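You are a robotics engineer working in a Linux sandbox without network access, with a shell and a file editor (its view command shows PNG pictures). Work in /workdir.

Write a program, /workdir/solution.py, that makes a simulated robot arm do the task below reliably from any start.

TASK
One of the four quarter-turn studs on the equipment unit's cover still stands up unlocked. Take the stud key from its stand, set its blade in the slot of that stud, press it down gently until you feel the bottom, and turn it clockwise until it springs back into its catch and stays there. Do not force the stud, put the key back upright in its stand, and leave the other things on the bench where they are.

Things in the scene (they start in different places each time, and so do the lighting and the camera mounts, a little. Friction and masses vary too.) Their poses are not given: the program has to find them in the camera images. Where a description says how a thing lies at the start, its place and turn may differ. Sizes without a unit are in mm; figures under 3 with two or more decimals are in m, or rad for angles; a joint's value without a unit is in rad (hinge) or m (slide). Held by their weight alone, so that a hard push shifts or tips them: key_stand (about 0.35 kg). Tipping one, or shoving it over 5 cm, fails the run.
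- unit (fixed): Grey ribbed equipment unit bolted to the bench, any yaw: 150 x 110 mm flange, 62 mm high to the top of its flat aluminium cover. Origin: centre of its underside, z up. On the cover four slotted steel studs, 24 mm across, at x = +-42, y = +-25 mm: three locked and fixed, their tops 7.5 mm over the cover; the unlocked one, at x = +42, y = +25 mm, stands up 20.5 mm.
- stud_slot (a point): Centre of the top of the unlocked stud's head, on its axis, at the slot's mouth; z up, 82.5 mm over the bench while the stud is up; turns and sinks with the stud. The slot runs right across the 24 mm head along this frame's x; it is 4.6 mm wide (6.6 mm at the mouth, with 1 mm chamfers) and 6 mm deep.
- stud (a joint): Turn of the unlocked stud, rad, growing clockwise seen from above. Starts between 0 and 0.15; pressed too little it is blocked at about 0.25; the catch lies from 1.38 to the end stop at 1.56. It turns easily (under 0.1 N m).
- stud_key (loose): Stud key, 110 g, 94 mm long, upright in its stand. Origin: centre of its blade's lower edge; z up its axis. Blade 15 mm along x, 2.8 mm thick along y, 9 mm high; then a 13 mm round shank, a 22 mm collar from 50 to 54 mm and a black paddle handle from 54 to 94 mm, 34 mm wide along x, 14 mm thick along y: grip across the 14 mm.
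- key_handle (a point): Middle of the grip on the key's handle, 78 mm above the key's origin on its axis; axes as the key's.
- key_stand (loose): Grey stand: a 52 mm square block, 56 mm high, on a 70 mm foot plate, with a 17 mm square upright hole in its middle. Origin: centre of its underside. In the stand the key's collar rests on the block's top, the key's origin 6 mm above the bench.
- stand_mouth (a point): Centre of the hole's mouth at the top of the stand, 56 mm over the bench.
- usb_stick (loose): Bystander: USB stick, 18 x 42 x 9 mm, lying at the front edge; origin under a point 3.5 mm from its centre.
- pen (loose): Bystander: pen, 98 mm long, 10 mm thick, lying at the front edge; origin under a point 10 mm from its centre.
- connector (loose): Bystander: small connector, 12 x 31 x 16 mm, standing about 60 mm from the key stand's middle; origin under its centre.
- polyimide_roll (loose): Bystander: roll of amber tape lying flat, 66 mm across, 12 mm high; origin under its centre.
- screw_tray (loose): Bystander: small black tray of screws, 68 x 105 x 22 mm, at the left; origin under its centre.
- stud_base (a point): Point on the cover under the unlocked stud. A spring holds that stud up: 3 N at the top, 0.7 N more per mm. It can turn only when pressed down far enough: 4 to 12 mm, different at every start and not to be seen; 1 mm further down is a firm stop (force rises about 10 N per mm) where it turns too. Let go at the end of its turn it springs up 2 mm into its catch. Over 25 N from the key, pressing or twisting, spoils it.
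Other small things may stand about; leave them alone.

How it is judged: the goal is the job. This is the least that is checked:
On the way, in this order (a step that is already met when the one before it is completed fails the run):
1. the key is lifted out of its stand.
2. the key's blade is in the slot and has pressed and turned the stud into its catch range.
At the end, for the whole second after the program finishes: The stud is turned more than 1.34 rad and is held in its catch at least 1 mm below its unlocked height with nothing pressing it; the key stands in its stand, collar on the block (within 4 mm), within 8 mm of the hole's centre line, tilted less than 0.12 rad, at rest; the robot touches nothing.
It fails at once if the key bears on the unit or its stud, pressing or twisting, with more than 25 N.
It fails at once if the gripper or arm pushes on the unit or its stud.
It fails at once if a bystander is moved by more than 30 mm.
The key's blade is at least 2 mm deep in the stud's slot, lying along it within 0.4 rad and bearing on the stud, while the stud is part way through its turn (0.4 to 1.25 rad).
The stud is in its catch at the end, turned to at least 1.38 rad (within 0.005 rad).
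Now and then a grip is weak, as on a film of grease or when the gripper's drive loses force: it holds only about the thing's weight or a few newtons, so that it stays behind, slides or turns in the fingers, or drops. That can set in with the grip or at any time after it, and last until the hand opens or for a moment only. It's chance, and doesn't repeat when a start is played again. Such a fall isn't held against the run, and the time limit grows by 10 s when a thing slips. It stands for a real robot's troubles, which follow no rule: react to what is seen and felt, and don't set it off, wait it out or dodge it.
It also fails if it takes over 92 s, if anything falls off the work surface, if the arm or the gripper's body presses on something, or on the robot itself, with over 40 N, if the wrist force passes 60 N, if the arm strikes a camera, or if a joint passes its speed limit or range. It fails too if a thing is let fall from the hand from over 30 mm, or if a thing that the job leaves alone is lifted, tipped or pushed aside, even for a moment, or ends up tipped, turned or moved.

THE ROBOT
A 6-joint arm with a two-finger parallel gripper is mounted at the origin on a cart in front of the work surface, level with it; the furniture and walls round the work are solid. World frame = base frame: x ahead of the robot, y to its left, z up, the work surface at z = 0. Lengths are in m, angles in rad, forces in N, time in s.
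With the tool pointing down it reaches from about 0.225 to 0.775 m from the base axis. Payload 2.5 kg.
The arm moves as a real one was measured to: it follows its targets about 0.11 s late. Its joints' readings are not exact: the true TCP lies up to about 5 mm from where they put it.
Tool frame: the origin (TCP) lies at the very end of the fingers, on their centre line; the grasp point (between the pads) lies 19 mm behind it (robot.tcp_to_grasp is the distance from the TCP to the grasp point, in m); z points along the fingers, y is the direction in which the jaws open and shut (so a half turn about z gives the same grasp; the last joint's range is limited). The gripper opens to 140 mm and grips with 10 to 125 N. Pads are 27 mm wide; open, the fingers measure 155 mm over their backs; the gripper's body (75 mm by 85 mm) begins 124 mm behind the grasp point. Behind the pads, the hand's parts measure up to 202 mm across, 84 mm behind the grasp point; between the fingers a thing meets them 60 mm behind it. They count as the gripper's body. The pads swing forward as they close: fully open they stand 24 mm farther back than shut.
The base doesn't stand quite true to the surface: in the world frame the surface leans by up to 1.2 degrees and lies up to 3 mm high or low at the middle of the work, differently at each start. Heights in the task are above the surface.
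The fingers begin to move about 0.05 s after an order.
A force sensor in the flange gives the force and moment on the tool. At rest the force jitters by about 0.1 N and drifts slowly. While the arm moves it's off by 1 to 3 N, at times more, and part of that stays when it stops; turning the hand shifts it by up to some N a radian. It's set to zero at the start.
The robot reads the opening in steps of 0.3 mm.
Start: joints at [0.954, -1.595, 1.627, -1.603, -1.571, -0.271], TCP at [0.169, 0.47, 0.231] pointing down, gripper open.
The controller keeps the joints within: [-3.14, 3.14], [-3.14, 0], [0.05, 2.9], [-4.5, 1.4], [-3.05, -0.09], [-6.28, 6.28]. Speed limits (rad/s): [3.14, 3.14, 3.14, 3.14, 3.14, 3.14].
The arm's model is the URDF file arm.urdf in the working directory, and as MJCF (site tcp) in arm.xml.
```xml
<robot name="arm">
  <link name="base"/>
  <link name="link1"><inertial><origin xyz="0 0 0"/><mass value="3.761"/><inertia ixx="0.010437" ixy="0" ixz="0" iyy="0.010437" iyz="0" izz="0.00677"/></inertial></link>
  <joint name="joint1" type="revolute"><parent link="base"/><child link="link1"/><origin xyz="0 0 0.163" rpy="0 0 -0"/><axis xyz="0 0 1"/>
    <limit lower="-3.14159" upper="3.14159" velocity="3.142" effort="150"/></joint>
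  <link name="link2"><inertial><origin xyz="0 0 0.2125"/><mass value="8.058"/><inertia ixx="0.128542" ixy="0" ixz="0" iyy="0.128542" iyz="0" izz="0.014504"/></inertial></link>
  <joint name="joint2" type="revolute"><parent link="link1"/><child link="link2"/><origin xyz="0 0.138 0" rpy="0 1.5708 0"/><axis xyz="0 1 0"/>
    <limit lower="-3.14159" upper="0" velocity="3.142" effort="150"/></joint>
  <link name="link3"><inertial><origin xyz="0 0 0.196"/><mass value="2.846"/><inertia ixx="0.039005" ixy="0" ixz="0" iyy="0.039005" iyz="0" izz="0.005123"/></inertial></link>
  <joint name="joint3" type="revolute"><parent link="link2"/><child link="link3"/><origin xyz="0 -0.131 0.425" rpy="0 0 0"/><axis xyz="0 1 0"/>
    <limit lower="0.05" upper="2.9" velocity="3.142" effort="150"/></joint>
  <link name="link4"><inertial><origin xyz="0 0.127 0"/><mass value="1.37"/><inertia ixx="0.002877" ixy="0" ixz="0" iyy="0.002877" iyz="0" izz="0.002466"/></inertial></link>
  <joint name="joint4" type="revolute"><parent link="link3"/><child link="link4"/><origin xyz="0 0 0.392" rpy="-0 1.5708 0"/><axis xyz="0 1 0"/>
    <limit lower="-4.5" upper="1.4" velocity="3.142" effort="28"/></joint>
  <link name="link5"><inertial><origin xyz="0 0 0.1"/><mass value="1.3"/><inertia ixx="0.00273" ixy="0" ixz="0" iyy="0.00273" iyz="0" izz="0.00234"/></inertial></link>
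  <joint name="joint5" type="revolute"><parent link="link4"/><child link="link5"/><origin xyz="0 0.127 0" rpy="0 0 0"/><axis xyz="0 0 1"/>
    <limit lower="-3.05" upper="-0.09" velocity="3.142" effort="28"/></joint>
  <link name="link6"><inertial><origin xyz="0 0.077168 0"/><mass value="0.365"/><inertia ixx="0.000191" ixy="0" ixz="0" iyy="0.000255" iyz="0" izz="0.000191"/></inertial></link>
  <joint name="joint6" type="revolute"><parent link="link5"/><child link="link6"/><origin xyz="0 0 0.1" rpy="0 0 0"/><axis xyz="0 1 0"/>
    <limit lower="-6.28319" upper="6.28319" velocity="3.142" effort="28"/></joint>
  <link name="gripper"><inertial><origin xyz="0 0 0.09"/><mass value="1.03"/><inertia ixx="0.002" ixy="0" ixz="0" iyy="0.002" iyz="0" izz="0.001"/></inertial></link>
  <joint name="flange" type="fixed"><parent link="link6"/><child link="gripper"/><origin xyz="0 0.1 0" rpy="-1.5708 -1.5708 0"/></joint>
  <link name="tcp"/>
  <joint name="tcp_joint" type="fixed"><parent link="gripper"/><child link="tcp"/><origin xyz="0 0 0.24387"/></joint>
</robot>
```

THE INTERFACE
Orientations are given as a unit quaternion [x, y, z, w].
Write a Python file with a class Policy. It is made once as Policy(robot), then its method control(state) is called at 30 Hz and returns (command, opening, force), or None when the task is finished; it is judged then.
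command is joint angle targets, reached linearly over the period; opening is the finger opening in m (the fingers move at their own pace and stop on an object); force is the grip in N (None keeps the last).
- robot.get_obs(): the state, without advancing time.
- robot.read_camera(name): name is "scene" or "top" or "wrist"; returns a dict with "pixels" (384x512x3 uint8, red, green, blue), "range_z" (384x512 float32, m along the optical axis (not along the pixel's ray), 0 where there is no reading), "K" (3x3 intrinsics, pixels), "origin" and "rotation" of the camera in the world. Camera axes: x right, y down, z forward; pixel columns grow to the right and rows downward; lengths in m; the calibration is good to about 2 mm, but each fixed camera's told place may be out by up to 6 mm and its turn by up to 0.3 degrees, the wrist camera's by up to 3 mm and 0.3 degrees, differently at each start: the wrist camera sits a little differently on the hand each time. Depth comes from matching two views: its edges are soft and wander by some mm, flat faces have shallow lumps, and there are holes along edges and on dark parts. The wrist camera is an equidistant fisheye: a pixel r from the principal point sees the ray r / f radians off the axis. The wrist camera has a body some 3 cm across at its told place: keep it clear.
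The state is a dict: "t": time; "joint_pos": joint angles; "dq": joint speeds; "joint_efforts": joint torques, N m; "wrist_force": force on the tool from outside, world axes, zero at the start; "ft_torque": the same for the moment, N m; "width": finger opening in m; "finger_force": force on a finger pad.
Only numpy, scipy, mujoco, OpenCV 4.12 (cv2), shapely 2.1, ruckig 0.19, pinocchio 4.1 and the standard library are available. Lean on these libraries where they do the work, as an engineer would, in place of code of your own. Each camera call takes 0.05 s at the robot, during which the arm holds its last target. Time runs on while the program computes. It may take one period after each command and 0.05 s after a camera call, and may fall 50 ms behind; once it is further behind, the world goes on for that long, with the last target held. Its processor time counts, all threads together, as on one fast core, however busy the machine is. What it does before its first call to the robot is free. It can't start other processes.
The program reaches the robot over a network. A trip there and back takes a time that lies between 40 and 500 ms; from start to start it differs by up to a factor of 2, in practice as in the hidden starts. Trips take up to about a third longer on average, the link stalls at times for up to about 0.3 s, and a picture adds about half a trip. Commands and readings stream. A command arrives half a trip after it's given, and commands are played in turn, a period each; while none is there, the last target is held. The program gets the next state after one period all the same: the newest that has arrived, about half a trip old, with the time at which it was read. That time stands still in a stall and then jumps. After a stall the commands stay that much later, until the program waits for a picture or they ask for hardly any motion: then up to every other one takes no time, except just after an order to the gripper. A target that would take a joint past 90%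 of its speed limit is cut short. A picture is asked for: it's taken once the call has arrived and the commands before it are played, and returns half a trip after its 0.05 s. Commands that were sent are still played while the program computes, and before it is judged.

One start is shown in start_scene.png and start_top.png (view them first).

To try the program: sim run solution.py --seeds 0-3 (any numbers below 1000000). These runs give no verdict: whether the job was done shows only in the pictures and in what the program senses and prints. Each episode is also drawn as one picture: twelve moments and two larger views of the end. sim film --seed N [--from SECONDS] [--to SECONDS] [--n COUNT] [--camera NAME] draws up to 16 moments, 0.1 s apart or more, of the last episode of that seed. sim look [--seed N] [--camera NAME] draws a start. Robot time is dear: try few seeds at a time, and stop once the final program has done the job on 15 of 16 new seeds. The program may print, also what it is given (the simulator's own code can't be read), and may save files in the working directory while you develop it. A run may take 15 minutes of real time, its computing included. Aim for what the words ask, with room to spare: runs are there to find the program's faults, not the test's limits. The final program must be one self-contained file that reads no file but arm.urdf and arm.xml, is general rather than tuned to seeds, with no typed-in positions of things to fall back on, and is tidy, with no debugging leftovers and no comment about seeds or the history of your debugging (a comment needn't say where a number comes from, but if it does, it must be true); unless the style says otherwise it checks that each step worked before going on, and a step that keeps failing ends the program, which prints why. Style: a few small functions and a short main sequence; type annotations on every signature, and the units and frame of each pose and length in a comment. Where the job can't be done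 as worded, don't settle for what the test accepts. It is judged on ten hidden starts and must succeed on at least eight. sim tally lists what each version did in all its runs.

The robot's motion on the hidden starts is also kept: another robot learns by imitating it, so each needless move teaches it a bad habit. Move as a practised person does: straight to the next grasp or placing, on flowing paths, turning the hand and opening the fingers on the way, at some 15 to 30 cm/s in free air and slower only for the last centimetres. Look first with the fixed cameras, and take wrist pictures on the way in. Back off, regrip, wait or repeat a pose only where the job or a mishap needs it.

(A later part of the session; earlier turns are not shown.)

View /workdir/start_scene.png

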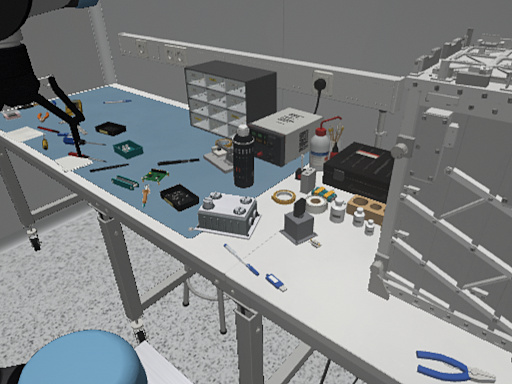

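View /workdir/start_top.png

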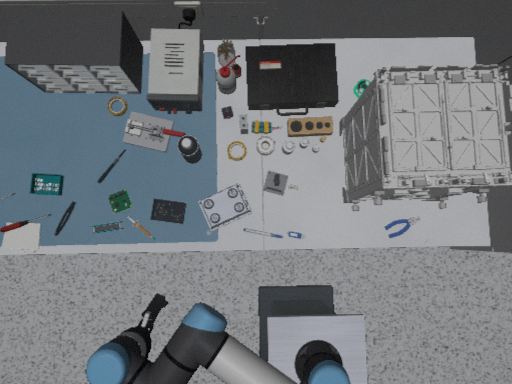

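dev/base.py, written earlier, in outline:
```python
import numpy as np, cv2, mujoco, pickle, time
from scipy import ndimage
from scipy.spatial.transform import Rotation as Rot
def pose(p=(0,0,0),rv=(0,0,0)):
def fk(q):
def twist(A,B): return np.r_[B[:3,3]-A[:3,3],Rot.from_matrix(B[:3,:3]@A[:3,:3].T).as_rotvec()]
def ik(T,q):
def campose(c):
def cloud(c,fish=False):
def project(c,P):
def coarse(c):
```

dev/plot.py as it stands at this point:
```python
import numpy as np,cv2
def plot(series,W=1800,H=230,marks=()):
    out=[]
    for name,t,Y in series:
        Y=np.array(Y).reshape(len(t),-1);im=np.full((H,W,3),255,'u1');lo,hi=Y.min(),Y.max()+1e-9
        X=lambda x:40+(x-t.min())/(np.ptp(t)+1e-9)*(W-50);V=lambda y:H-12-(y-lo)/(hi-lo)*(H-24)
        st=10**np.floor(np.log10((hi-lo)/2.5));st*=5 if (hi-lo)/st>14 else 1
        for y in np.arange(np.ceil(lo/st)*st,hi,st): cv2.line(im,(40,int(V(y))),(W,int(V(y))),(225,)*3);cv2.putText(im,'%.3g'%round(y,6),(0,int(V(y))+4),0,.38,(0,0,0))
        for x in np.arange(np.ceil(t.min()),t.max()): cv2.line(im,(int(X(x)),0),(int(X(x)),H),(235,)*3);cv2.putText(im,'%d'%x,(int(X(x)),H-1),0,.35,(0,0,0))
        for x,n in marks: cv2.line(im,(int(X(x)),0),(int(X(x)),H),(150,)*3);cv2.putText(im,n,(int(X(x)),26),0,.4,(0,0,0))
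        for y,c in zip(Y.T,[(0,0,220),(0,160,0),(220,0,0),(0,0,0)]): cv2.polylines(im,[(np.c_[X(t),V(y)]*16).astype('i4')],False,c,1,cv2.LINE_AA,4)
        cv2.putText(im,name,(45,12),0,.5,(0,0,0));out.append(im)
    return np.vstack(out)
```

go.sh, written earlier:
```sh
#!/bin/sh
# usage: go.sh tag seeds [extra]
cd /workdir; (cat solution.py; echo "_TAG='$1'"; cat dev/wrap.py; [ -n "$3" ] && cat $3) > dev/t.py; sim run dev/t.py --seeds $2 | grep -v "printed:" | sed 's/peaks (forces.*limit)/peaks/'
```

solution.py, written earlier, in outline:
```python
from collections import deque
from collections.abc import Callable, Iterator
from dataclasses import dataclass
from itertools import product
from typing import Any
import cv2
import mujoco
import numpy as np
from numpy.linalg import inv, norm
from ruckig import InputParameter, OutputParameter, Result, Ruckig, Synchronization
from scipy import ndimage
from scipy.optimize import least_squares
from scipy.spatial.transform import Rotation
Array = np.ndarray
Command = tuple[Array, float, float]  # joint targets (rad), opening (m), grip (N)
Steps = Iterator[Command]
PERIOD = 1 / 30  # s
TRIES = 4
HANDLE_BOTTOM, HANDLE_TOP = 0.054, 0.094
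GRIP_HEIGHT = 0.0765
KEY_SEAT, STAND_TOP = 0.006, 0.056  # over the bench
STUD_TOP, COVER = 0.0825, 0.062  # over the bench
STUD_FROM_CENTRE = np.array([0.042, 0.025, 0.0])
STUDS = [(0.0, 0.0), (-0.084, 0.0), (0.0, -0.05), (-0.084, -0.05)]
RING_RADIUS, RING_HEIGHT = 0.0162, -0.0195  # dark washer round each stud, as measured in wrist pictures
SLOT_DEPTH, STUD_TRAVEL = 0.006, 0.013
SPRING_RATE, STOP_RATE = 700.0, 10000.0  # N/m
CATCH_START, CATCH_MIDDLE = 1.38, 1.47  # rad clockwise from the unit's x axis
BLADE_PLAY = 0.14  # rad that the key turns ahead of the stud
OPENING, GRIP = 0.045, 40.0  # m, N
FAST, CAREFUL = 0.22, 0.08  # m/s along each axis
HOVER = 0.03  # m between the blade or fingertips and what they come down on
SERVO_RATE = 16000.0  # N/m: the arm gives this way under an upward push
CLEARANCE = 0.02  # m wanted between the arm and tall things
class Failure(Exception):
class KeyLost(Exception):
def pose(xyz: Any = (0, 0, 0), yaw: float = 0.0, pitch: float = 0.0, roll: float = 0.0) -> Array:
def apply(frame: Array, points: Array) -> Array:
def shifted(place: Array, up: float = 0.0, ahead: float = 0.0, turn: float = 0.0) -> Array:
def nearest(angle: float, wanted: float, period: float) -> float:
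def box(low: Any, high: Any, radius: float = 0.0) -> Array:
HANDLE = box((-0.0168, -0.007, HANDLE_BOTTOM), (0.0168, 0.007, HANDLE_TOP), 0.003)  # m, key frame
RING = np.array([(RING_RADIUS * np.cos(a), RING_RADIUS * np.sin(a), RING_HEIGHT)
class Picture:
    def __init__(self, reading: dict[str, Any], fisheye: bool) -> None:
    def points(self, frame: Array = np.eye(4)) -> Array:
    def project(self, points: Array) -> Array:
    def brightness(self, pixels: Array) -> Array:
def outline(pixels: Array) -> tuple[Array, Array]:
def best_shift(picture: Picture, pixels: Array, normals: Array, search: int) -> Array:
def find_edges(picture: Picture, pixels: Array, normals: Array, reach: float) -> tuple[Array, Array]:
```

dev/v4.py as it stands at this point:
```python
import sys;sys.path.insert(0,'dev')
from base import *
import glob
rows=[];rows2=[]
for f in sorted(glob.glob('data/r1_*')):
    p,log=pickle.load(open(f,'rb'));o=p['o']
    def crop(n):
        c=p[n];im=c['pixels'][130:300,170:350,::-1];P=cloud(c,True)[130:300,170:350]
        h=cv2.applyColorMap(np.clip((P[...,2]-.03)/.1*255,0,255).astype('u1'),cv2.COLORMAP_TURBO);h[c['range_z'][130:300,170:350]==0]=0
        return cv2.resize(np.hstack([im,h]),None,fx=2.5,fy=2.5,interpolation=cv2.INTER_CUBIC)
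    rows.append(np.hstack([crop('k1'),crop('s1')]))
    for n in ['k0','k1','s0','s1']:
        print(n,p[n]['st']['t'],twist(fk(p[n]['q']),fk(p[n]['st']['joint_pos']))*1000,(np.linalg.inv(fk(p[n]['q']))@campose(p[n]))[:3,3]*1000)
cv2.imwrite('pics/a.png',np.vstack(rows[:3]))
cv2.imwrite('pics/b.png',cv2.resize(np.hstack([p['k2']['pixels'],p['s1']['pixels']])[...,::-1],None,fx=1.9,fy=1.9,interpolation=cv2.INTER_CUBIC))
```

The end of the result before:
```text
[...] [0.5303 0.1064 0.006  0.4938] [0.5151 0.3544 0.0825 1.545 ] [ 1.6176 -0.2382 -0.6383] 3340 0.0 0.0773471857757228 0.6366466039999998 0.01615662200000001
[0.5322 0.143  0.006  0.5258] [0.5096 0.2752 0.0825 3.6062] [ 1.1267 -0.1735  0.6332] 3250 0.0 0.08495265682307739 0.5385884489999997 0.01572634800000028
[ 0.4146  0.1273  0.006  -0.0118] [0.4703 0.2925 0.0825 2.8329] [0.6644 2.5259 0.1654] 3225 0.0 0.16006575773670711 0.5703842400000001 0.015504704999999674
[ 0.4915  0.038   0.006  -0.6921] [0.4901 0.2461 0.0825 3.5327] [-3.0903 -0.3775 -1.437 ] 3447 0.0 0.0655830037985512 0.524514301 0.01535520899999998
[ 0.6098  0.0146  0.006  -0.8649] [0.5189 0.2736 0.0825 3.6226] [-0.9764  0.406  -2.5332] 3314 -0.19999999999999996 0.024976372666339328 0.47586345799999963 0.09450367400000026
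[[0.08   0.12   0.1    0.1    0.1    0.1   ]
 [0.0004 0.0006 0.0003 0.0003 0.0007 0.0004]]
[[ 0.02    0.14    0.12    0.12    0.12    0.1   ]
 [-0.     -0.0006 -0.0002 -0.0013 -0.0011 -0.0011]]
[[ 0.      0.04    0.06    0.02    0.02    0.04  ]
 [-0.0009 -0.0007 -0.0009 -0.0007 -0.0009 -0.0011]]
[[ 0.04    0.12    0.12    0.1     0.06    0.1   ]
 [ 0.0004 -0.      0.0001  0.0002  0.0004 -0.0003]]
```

```bash
cd /workdir; dev/go.sh a 0-3
cat > dev/show.py <<'E'
import sys;sys.path.insert(0,'dev')
from base import *
from plot import plot
o=[]
for f in sys.argv[1:]:
    d=pickle.load(open(f,'rb'));log=d['log'][:-1]
    t=np.array([l[0]['t'] for l in log]);marks=[(t[i],log[i][2].split('/')[-1][:6]) for i in range(1,len(t)) if log[i][2]!=log[i-1][2]]
    P=np.array([fk(l[0]['joint_pos'])[:3,3] for l in log]);k=np.r_[True,np.diff(t)>0]
    v=np.linalg.norm(np.gradient(P[k],t[k],axis=0),axis=1)
    S=[('F',t,np.clip([l[0]['wrist_force'] for l in log],-10,25)),('Mz',t,[l[0]['ft_torque'][2] for l in log]),('z mm cmd, meas, width, finger',t,[(l[4][2]*1000,min(l[3]*1000,130),min(50,l[0]['width']*1000),l[0]['finger_force']) for l in log]),('speed, dq6/10',t[k],np.c_[v,np.array([l[0]['dq'][5]/10 for l in log])[k]])]
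    o.append(plot(S,H=170 if len(sys.argv)>2 else 280,marks=marks))
cv2.imwrite('pics/a.png',np.vstack(o))
E
```

```text
seed 0: ran (30.18 s, 0.06 s of it while the program computed)
  peaks: {'wrist_N': 15.27, 'joint_speed': 0.53}
    data/run_a_532_143.pkl lean 0.00 yaw 0.53
      2.9 locate_key (array([ 0.5262,  0.1441, -0.0017,  0.5419]), array([-6.0328,  1.1084, -7.6651, 16.0958]))
    The key slipped out of the fingers.
      6.1 locate_key (array([ 0.5261,  0.1442, -0.0018,  0.5548]), array([-0.0774,  0.0781, -0.1367, 12.9011]))
      9.4 locate_held_key (array([ 1.4171,  0.    , -0.1425]), array([-0.   , -0.019, -0.   ]))
      9.4 locate_stud (array([0.502 , 0.2771, 0.0745, 3.6096]), array([-1.4825,  0.6552, -0.246 ,  3.4411]))
      9.4 read_stud [0.08   0.0001]
      20.9 locate_held_key (array([-0.8867,  0.    , -0.0734]), array([-0.  ,  0.01, -0.  ]))
    The stud is locked and the key is back in its stand.
      Fz peaks {'wait_for': 13.6, 'press': 15.2, 'turn': 15.2, 'let_up': 8.0, 'lower': 5.1}
seed 1: ran (25.14 s)
  peaks: {'wrist_N': 16.44, 'joint_speed': 0.54}
    data/run_a_414_127.pkl lean 0.00 yaw -0.01
      2.6 locate_key (array([0.4184, 0.1222, 0.0084, 0.0676]), array([ 3.8267, -5.0873,  2.4199, 79.3288]))
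      6.1 locate_held_key (array([5.9545, 0.    , 0.1811]), array([-0.   , -0.075,  0.   ]))
      6.1 locate_stud (array([0.4697, 0.2884, 0.0847, 2.8308]), array([-4.3883,  1.0045, -0.1908, -2.1207]))
      6.1 read_stud [0.12   0.0003]
      17.4 locate_held_key (array([-5.6755, -0.    ,  0.0952]), array([-0.   ,  0.067, -0.   ]))
    The stud is locked and the key is back in its stand.
      Fz peaks {'wait_for': 16.3, 'press': 15.6, 'turn': 15.8, 'let_up': 9.3}
seed 2: ran (25.74 s, 0.08 s of it while the program computed)
  peaks: {'wrist_N': 15.3, 'joint_speed': 0.31}
    data/run_a_530_106.pkl lean 0.00 yaw 0.49
      2.8 locate_key (array([0.5253, 0.1035, 0.0045, 0.495 ]), array([-4.968 , -2.8313, -1.5265,  1.1586]))
      6.5 locate_held_key (array([ 3.9397,  0.    , -0.4695]), array([-0.   , -0.051,  0.   ]))
      6.5 locate_stud (array([0.5084, 0.3522, 0.0793, 1.5834]), array([-1.7159,  0.6455, -1.6605, 38.381 ]))
      6.5 read_stud [ 0.08   -0.0012]
      17.9 locate_held_key (array([-4.4347, -0.    ,  0.1197]), array([-0.   ,  0.053,  0.   ]))
    The stud is locked and the key is back in its stand.
      Fz peaks {'take_key': 11.2, 'wait_for': 14.8, 'press': 14.9, 'turn': 15.2, 'let_up': 9.3}
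seed 3: ran (28.21 s, 0.05 s of it while the program computed)
  peaks: {'wrist_N': 18.49, 'joint_speed': 0.37}
    data/run_a_436_119.pkl lean 0.00 yaw -0.35
      2.6 locate_key (array([ 0.4335,  0.1251,  0.0039, -0.2   ]), array([ -2.9231,   6.0837,  -2.102 , 152.1151]))
      6.3 locate_held_key (array([6.6063, 0.    , 0.0326]), array([-0.  , -0.08,  0.  ]))
      6.3 locate_stud (array([0.5278, 0.3414, 0.0803, 0.5294]), array([ 2.1657,  3.9486, -0.0747, 21.4337]))
      6.3 read_stud [ 0.1    -0.0014]
      16.5 locate_held_key (array([-3.5215, -0.    ,  0.0181]), array([ 0.   ,  0.042, -0.   ]))
    The key missed the stand's hole.
      18.8 locate_held_key (array([-2.3952, -0.    ,  0.0029]), array([-0.   ,  0.027,  0.   ]))
    The key missed the stand's hole.
      21.0 locate_held_key (array([-0.2528, -0.    ,  0.0206]), array([-0.   ,  0.004,  0.   ]))
    The key missed the stand's hole.
      23.1 locate_held_key (array([0.5106, 0.    , 0.0471]), array([ 0.   , -0.006,  0.   ]))
    The key missed the stand's hole.
      25.1 locate_held_key (array([ 0.0366,  0.    , -0.0238]), array([ 0.   , -0.001,  0.   ]))
    The key missed the stand's hole.
    Stopped: the key won't go into its stand
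      Fz peaks {'take_key': 10.6, 'press': 13.4, 'turn': 13.5, 'let_up': 6.2, 'put_key_back': 14.6, '': 3.2}
seed 0 drawn, picture: /workdir/pics/film_17_0.png
seed 1 drawn, picture: /workdir/pics/film_17_1.png
seed 2 drawn, picture: /workdir/pics/film_17_2.png
seed 3 drawn, picture: /workdir/pics/film_17_3.png
4 run
```

```bash
cd /workdir; python dev/show.py data/run_a_532_143.pkl data/run_a_436_119.pkl
cat > dev/pics.py <<'E'
import sys,pickle,cv2,numpy as np
rows=[]
for f in sys.argv[1:]:
    d=pickle.load(open(f,'rb'));r=[]
    for n,t,c,h in [p for p in d['pics'] if p[0]=='wrist'][1:7]:
        im=cv2.resize((255*(c['pixels'][160:300,220:310,::-1]/255.)**.6).astype('u1'),None,fx=3.3,fy=3.3,interpolation=cv2.INTER_CUBIC);cv2.putText(im,'%.1f'%t,(5,20),0,.6,(0,255,255));r.append(im)
    rows.append(np.hstack(r+[r[0]*0]*(6-len(r))))
cv2.imwrite('pics/b.png',np.vstack(rows))
E
python dev/pics.py data/run_a_532_143.pkl data/run_a_414_127.pkl data/run_a_436_119.pkl
```

View /workdir/pics/a.png

View /workdir/pics/b.png

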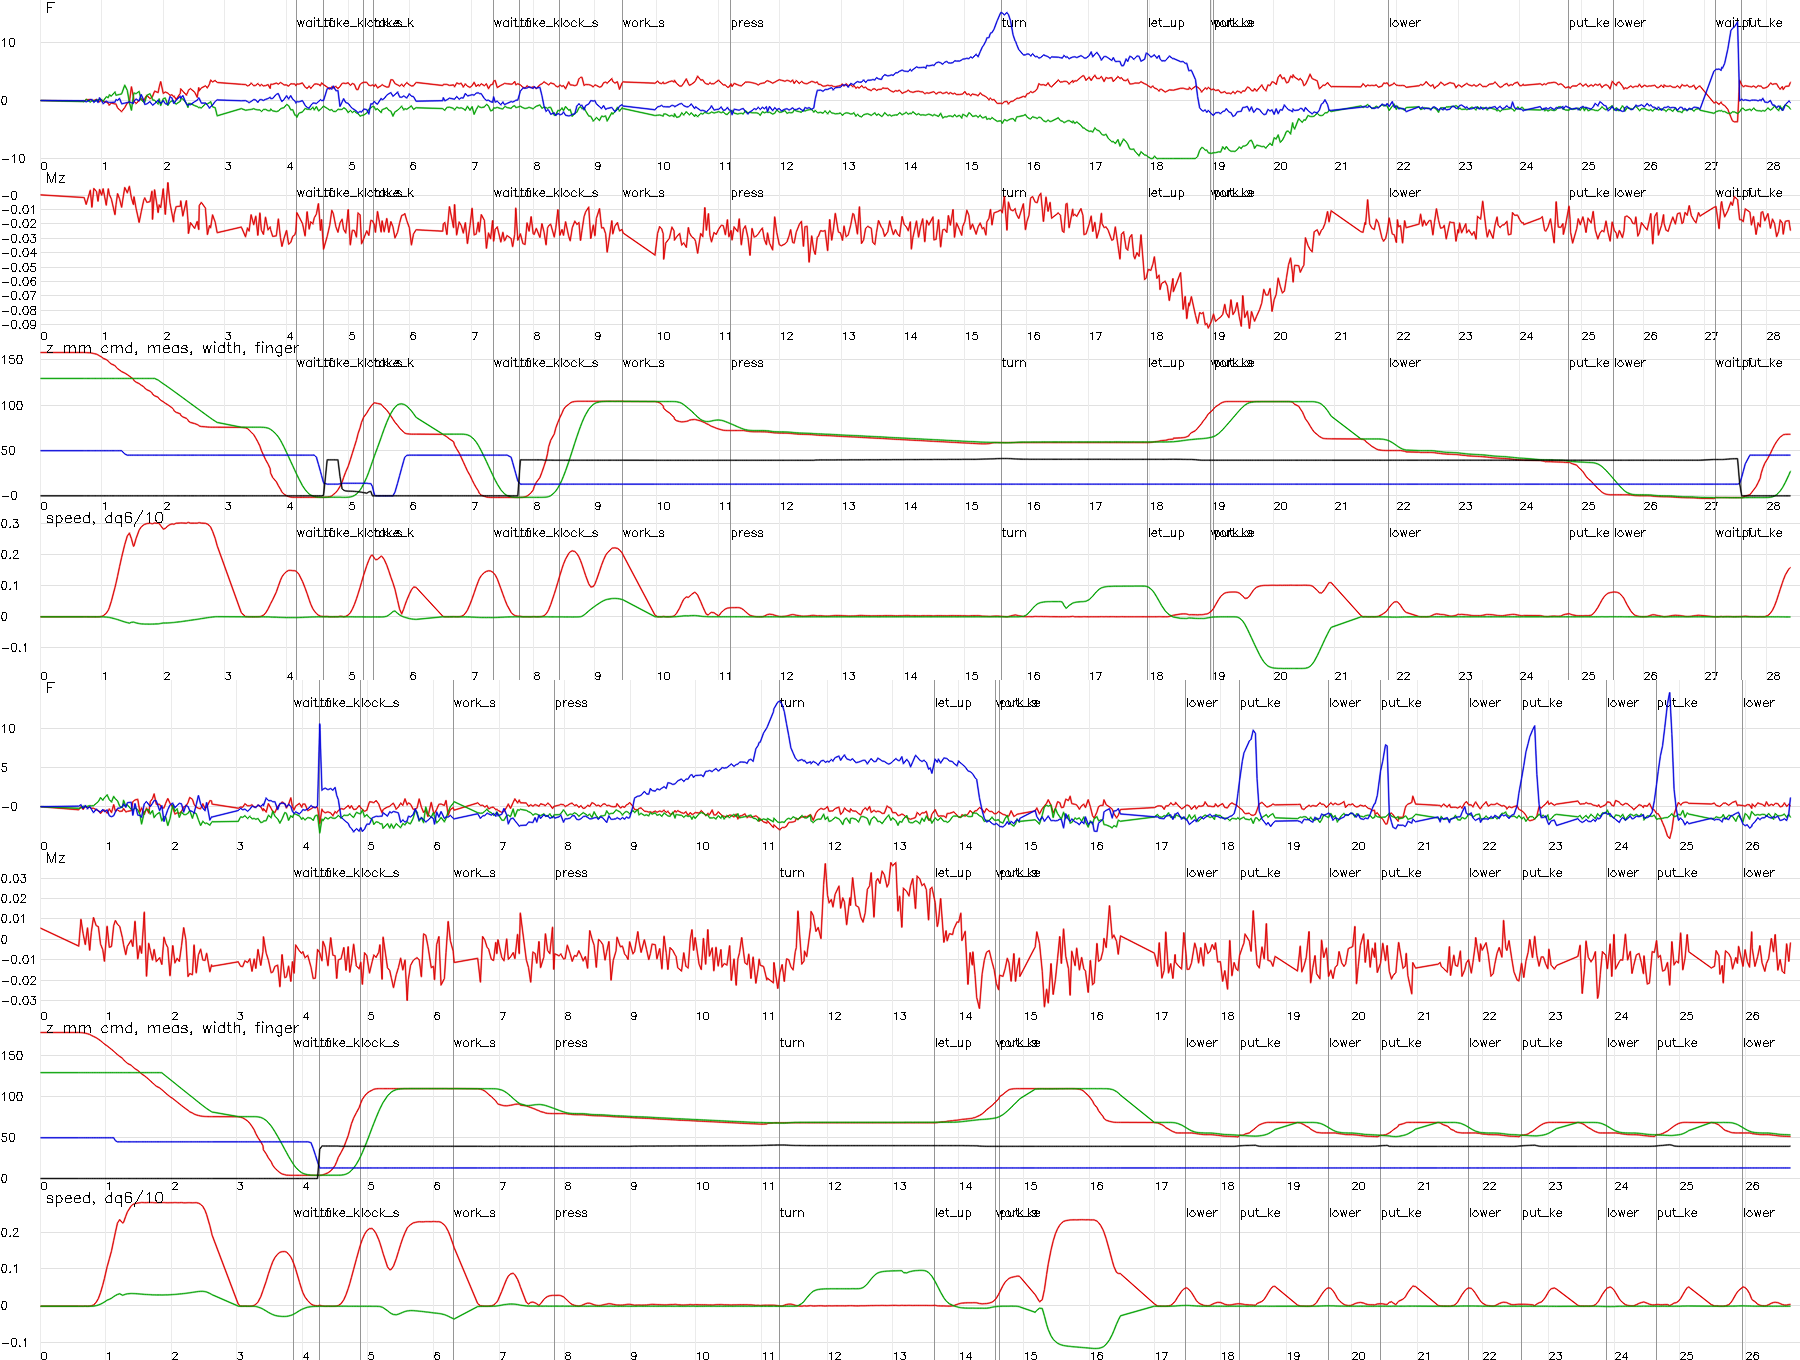

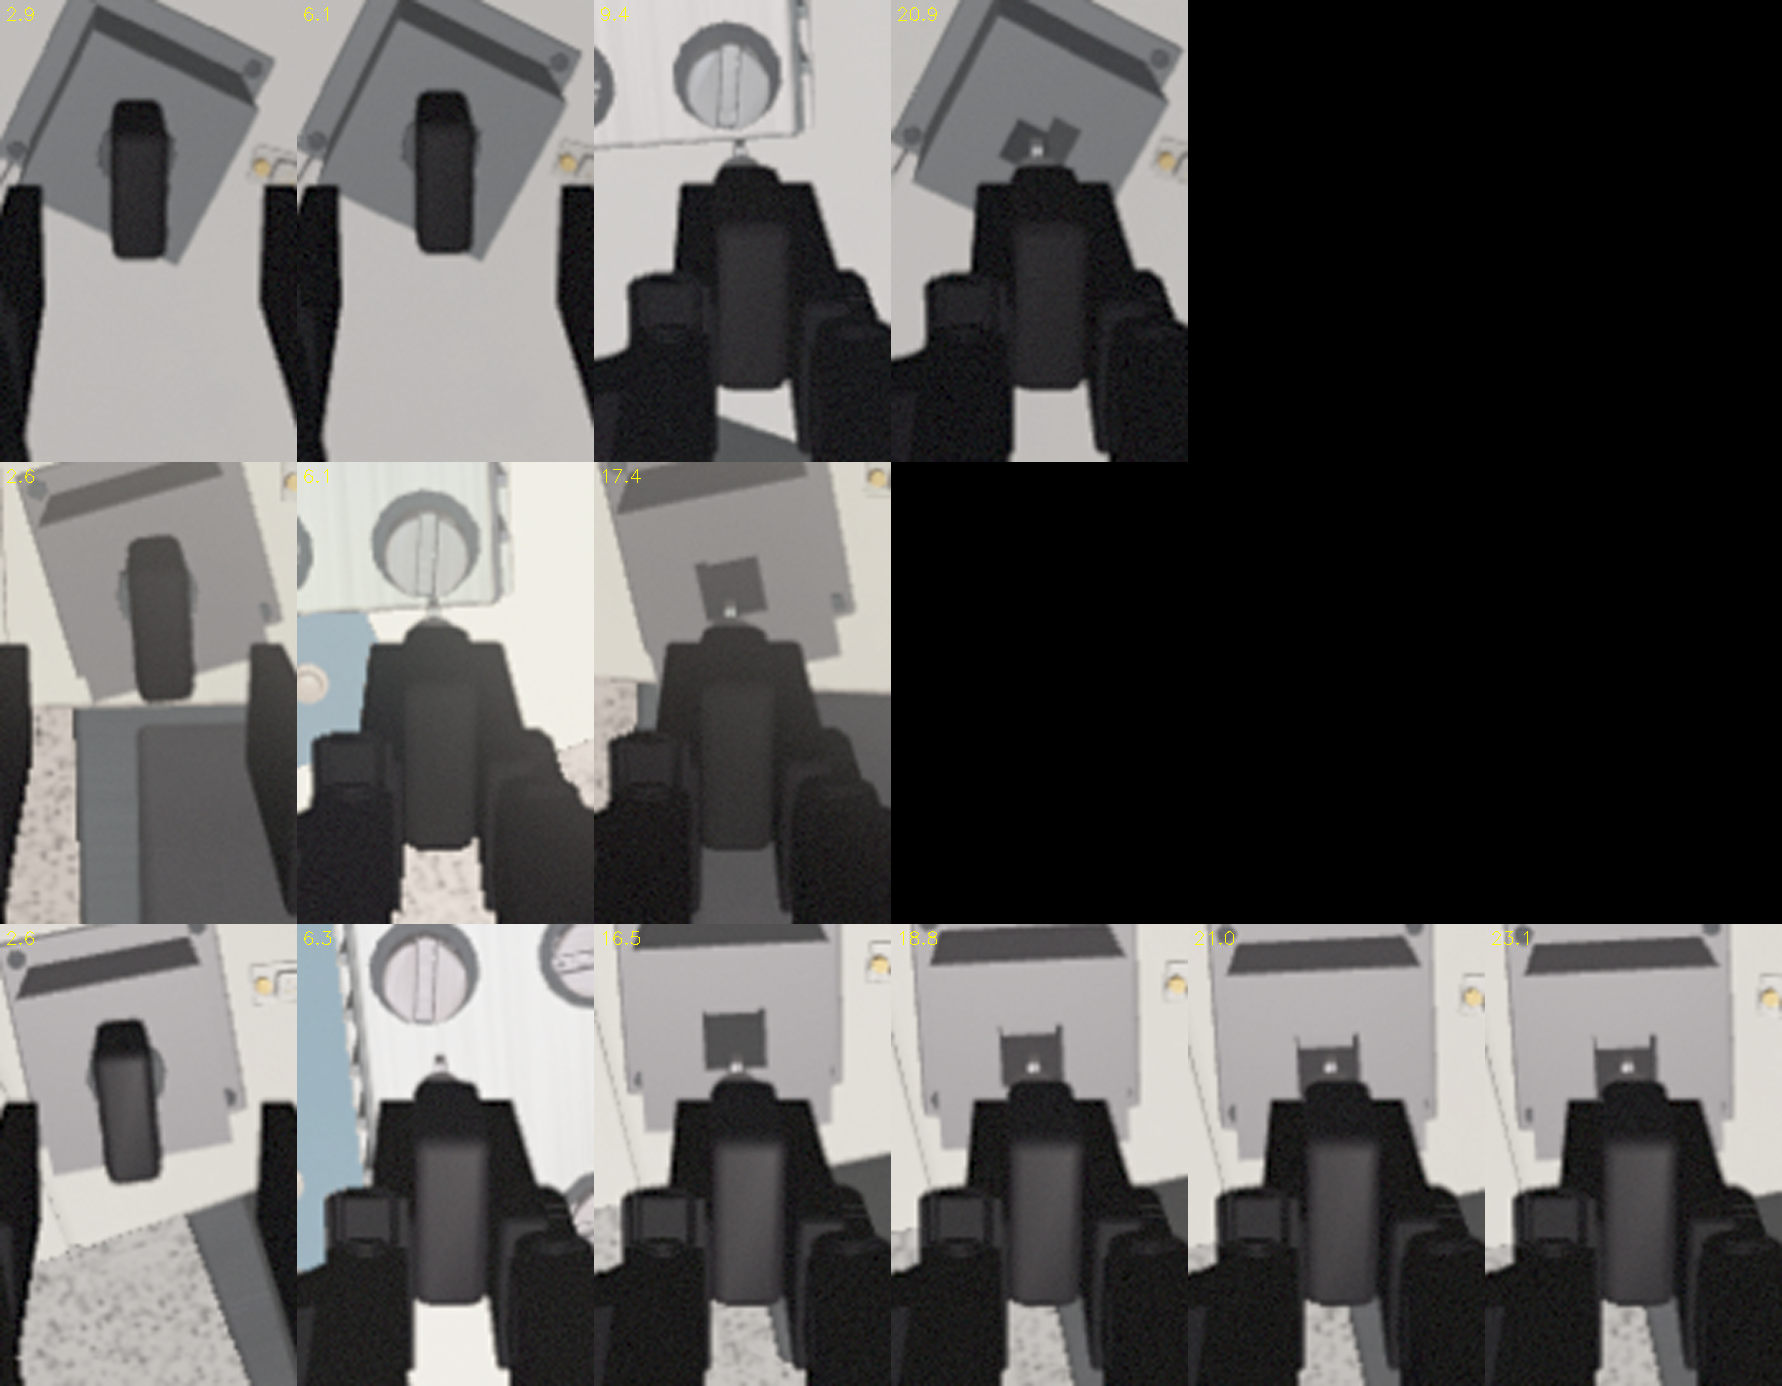

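```bash
cd /workdir; cat > dev/v10.py <<'E'
import sys;sys.path.insert(0,'.')
from solution import *
import pickle,glob
np.set_printoptions(precision=2,suppress=True,linewidth=190)
d=pickle.load(open('data/run_a_532_143.pkl','rb'))
for l in d['log']:
    if 4.4<l[0]['t']<5.6: print('%.2f z %.1f w %.1f ff %.2f fz %.1f'%(l[0]['t'],l[3]*1000,l[0]['width']*1000,l[0]['finger_force'],l[0]['wrist_force'][2]))
for f in sorted(glob.glob('data/run_a*')):
    d=pickle.load(open(f,'rb'))
    held=[p for p in d['pics'] if p[0]=='wrist'][1][3]
    for n,t,c,h in d['pics'][3:]:
        p=Picture(c,True);p.camera=d['mount']
        for x,z,s in[(.0168,.054,-1),(-.0168,.094,1)]:
            uv=p.project(apply(held,np.array([x-np.sign(x)*.0007,0,z-s*.002])));print(t,p.brightness(uv+np.arange(-3,6.1,.75)[:,None]*[0,s]).astype(int),end=' ')
        print()
E
python dev/v10.py
```

```text
4.42 z -0.2 w 45.0 ff 0.00 fz -0.4
4.44 z -0.8 w 45.0 ff 0.00 fz -0.5
4.47 z -1.2 w 42.8 ff 0.00 fz -0.5
4.51 z -1.5 w 35.0 ff 0.00 fz -0.2
4.54 z -1.6 w 26.9 ff 0.00 fz 0.1
4.56 z -1.6 w 22.7 ff 0.00 fz 0.0
4.59 z -1.7 w 14.3 ff 0.57 fz 0.0
4.65 z -1.5 w 13.0 ff 39.84 fz 2.0
4.69 z -1.5 w 13.0 ff 39.84 fz 2.2
4.72 z -1.5 w 13.0 ff 39.84 fz 2.0
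4.75 z -1.5 w 13.0 ff 39.84 fz 2.5
4.79 z -1.5 w 13.0 ff 39.81 fz 1.7
4.83 z -1.5 w 13.0 ff 39.82 fz 1.7
4.86 z -1.5 w 13.3 ff 21.49 fz -1.0
4.89 z -1.6 w 13.6 ff 8.01 fz -0.3
4.92 z -1.6 w 13.9 ff 6.17 fz 0.3
4.95 z -1.6 w 13.9 ff 5.43 fz -0.3
4.99 z -1.5 w 13.9 ff 5.22 fz -0.5
5.03 z -1.2 w 13.9 ff 5.17 fz -1.0
5.06 z -0.6 w 13.9 ff 5.08 fz -1.4
5.09 z 0.4 w 13.9 ff 4.94 fz -1.6
5.12 z 2.0 w 13.9 ff 4.73 fz -1.8
5.15 z 3.6 w 13.9 ff 4.53 fz -2.1
5.18 z 6.4 w 13.9 ff 4.21 fz -1.9
5.21 z 9.0 w 13.9 ff 3.94 fz -2.0
5.24 z 13.1 w 13.9 ff 3.57 fz -1.5
5.29 z 20.6 w 13.9 ff 3.01 fz -1.5
5.33 z 26.4 w 13.6 ff 4.31 fz -2.3
5.36 z 32.7 w 13.6 ff 4.91 fz -0.6
5.38 z 37.7 w 10.4 ff 0.00 fz -0.6
5.42 z 44.2 w 1.3 ff 0.00 fz -0.1
5.43 z 47.3 w 0.3 ff 0.00 fz -0.4
5.47 z 53.4 w 0.0 ff 0.00 fz -0.6
5.53 z 64.5 w 0.0 ff 0.00 fz 0.4
5.54 z 67.8 w 0.0 ff 0.00 fz 0.1
5.58 z 74.1 w 0.0 ff 0.00 fz 0.3
6.0833 [ 35  35  35  39  49  64  78  96 125 154 167 151 132] 6.0833 [ 23  23  21  21  34  70 141 170 175 171 175 179 181] 
17.3917 [ 22  22  23  25  32  41  51  63  84 106 117 102  84] 17.3917 [15 16 15 15 17 23 35 41 43 43 43 43 43] 
6.3083 [  9  10   9  10  16  28  45  67  98 141 163 167 161] 6.3083 [ 29  28  28  33  76 140 201 224 226 226 225 225 225] 
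16.4667 [ 7  6  6  8 13 23 37 50 67 87 92 83 67] 16.4667 [ 28  27  25  23  45  90 139 158 159 158 156 150 143] 
18.825 [ 6  6  7  8 13 23 35 45 57 72 81 77 64] 18.825 [ 25  24  22  21  41  84 130 149 154 158 160 159 159] 
20.9667 [ 6  5  5  7 12 22 34 44 55 70 78 74 63] 20.9667 [ 24  23  21  20  38  77 121 142 150 155 157 154 145] 
23.1167 [ 6  7  7  8 13 22 34 45 56 71 79 75 63] 23.1167 [ 24  23  21  20  41  81 125 141 144 148 153 157 154] 
25.1333 [ 6  6  6  8 12 22 34 44 56 72 80 76 63] 25.1333 [ 24  23  21  20  39  78 123 146 154 156 154 147 141] 
6.525 [ 10  10  10  19  40  66  90 113 143 171 184 179 170] 6.525 [ 19  17  17  27  59 135 188 218 225 224 224 224 224] 
17.8583 [ 4  3  4  8 18 31 41 50 62 74 78 68 57] 17.8583 [ 11  11  11  12  19  38  55  71  88 116 143 164 176] 
6.0917 [13 13 14 15 15 14 14 14 14 15 15 15 15] 6.0917 [153 153 153 153 153 153 153 153 153 153 153 153 153] 
9.45 [  7   7   7   8  16  29  46  58  79 104 131 145 146] 9.45 [ 14  13  13  23  51  99 150 172 179 178 178 178 178] 
20.9333 [ 5  5  5  6 13 25 40 46 50 56 64 67 58] 20.9333 [ 12  11  10  19  42  84 129 150 156 155 155 154 154]
```

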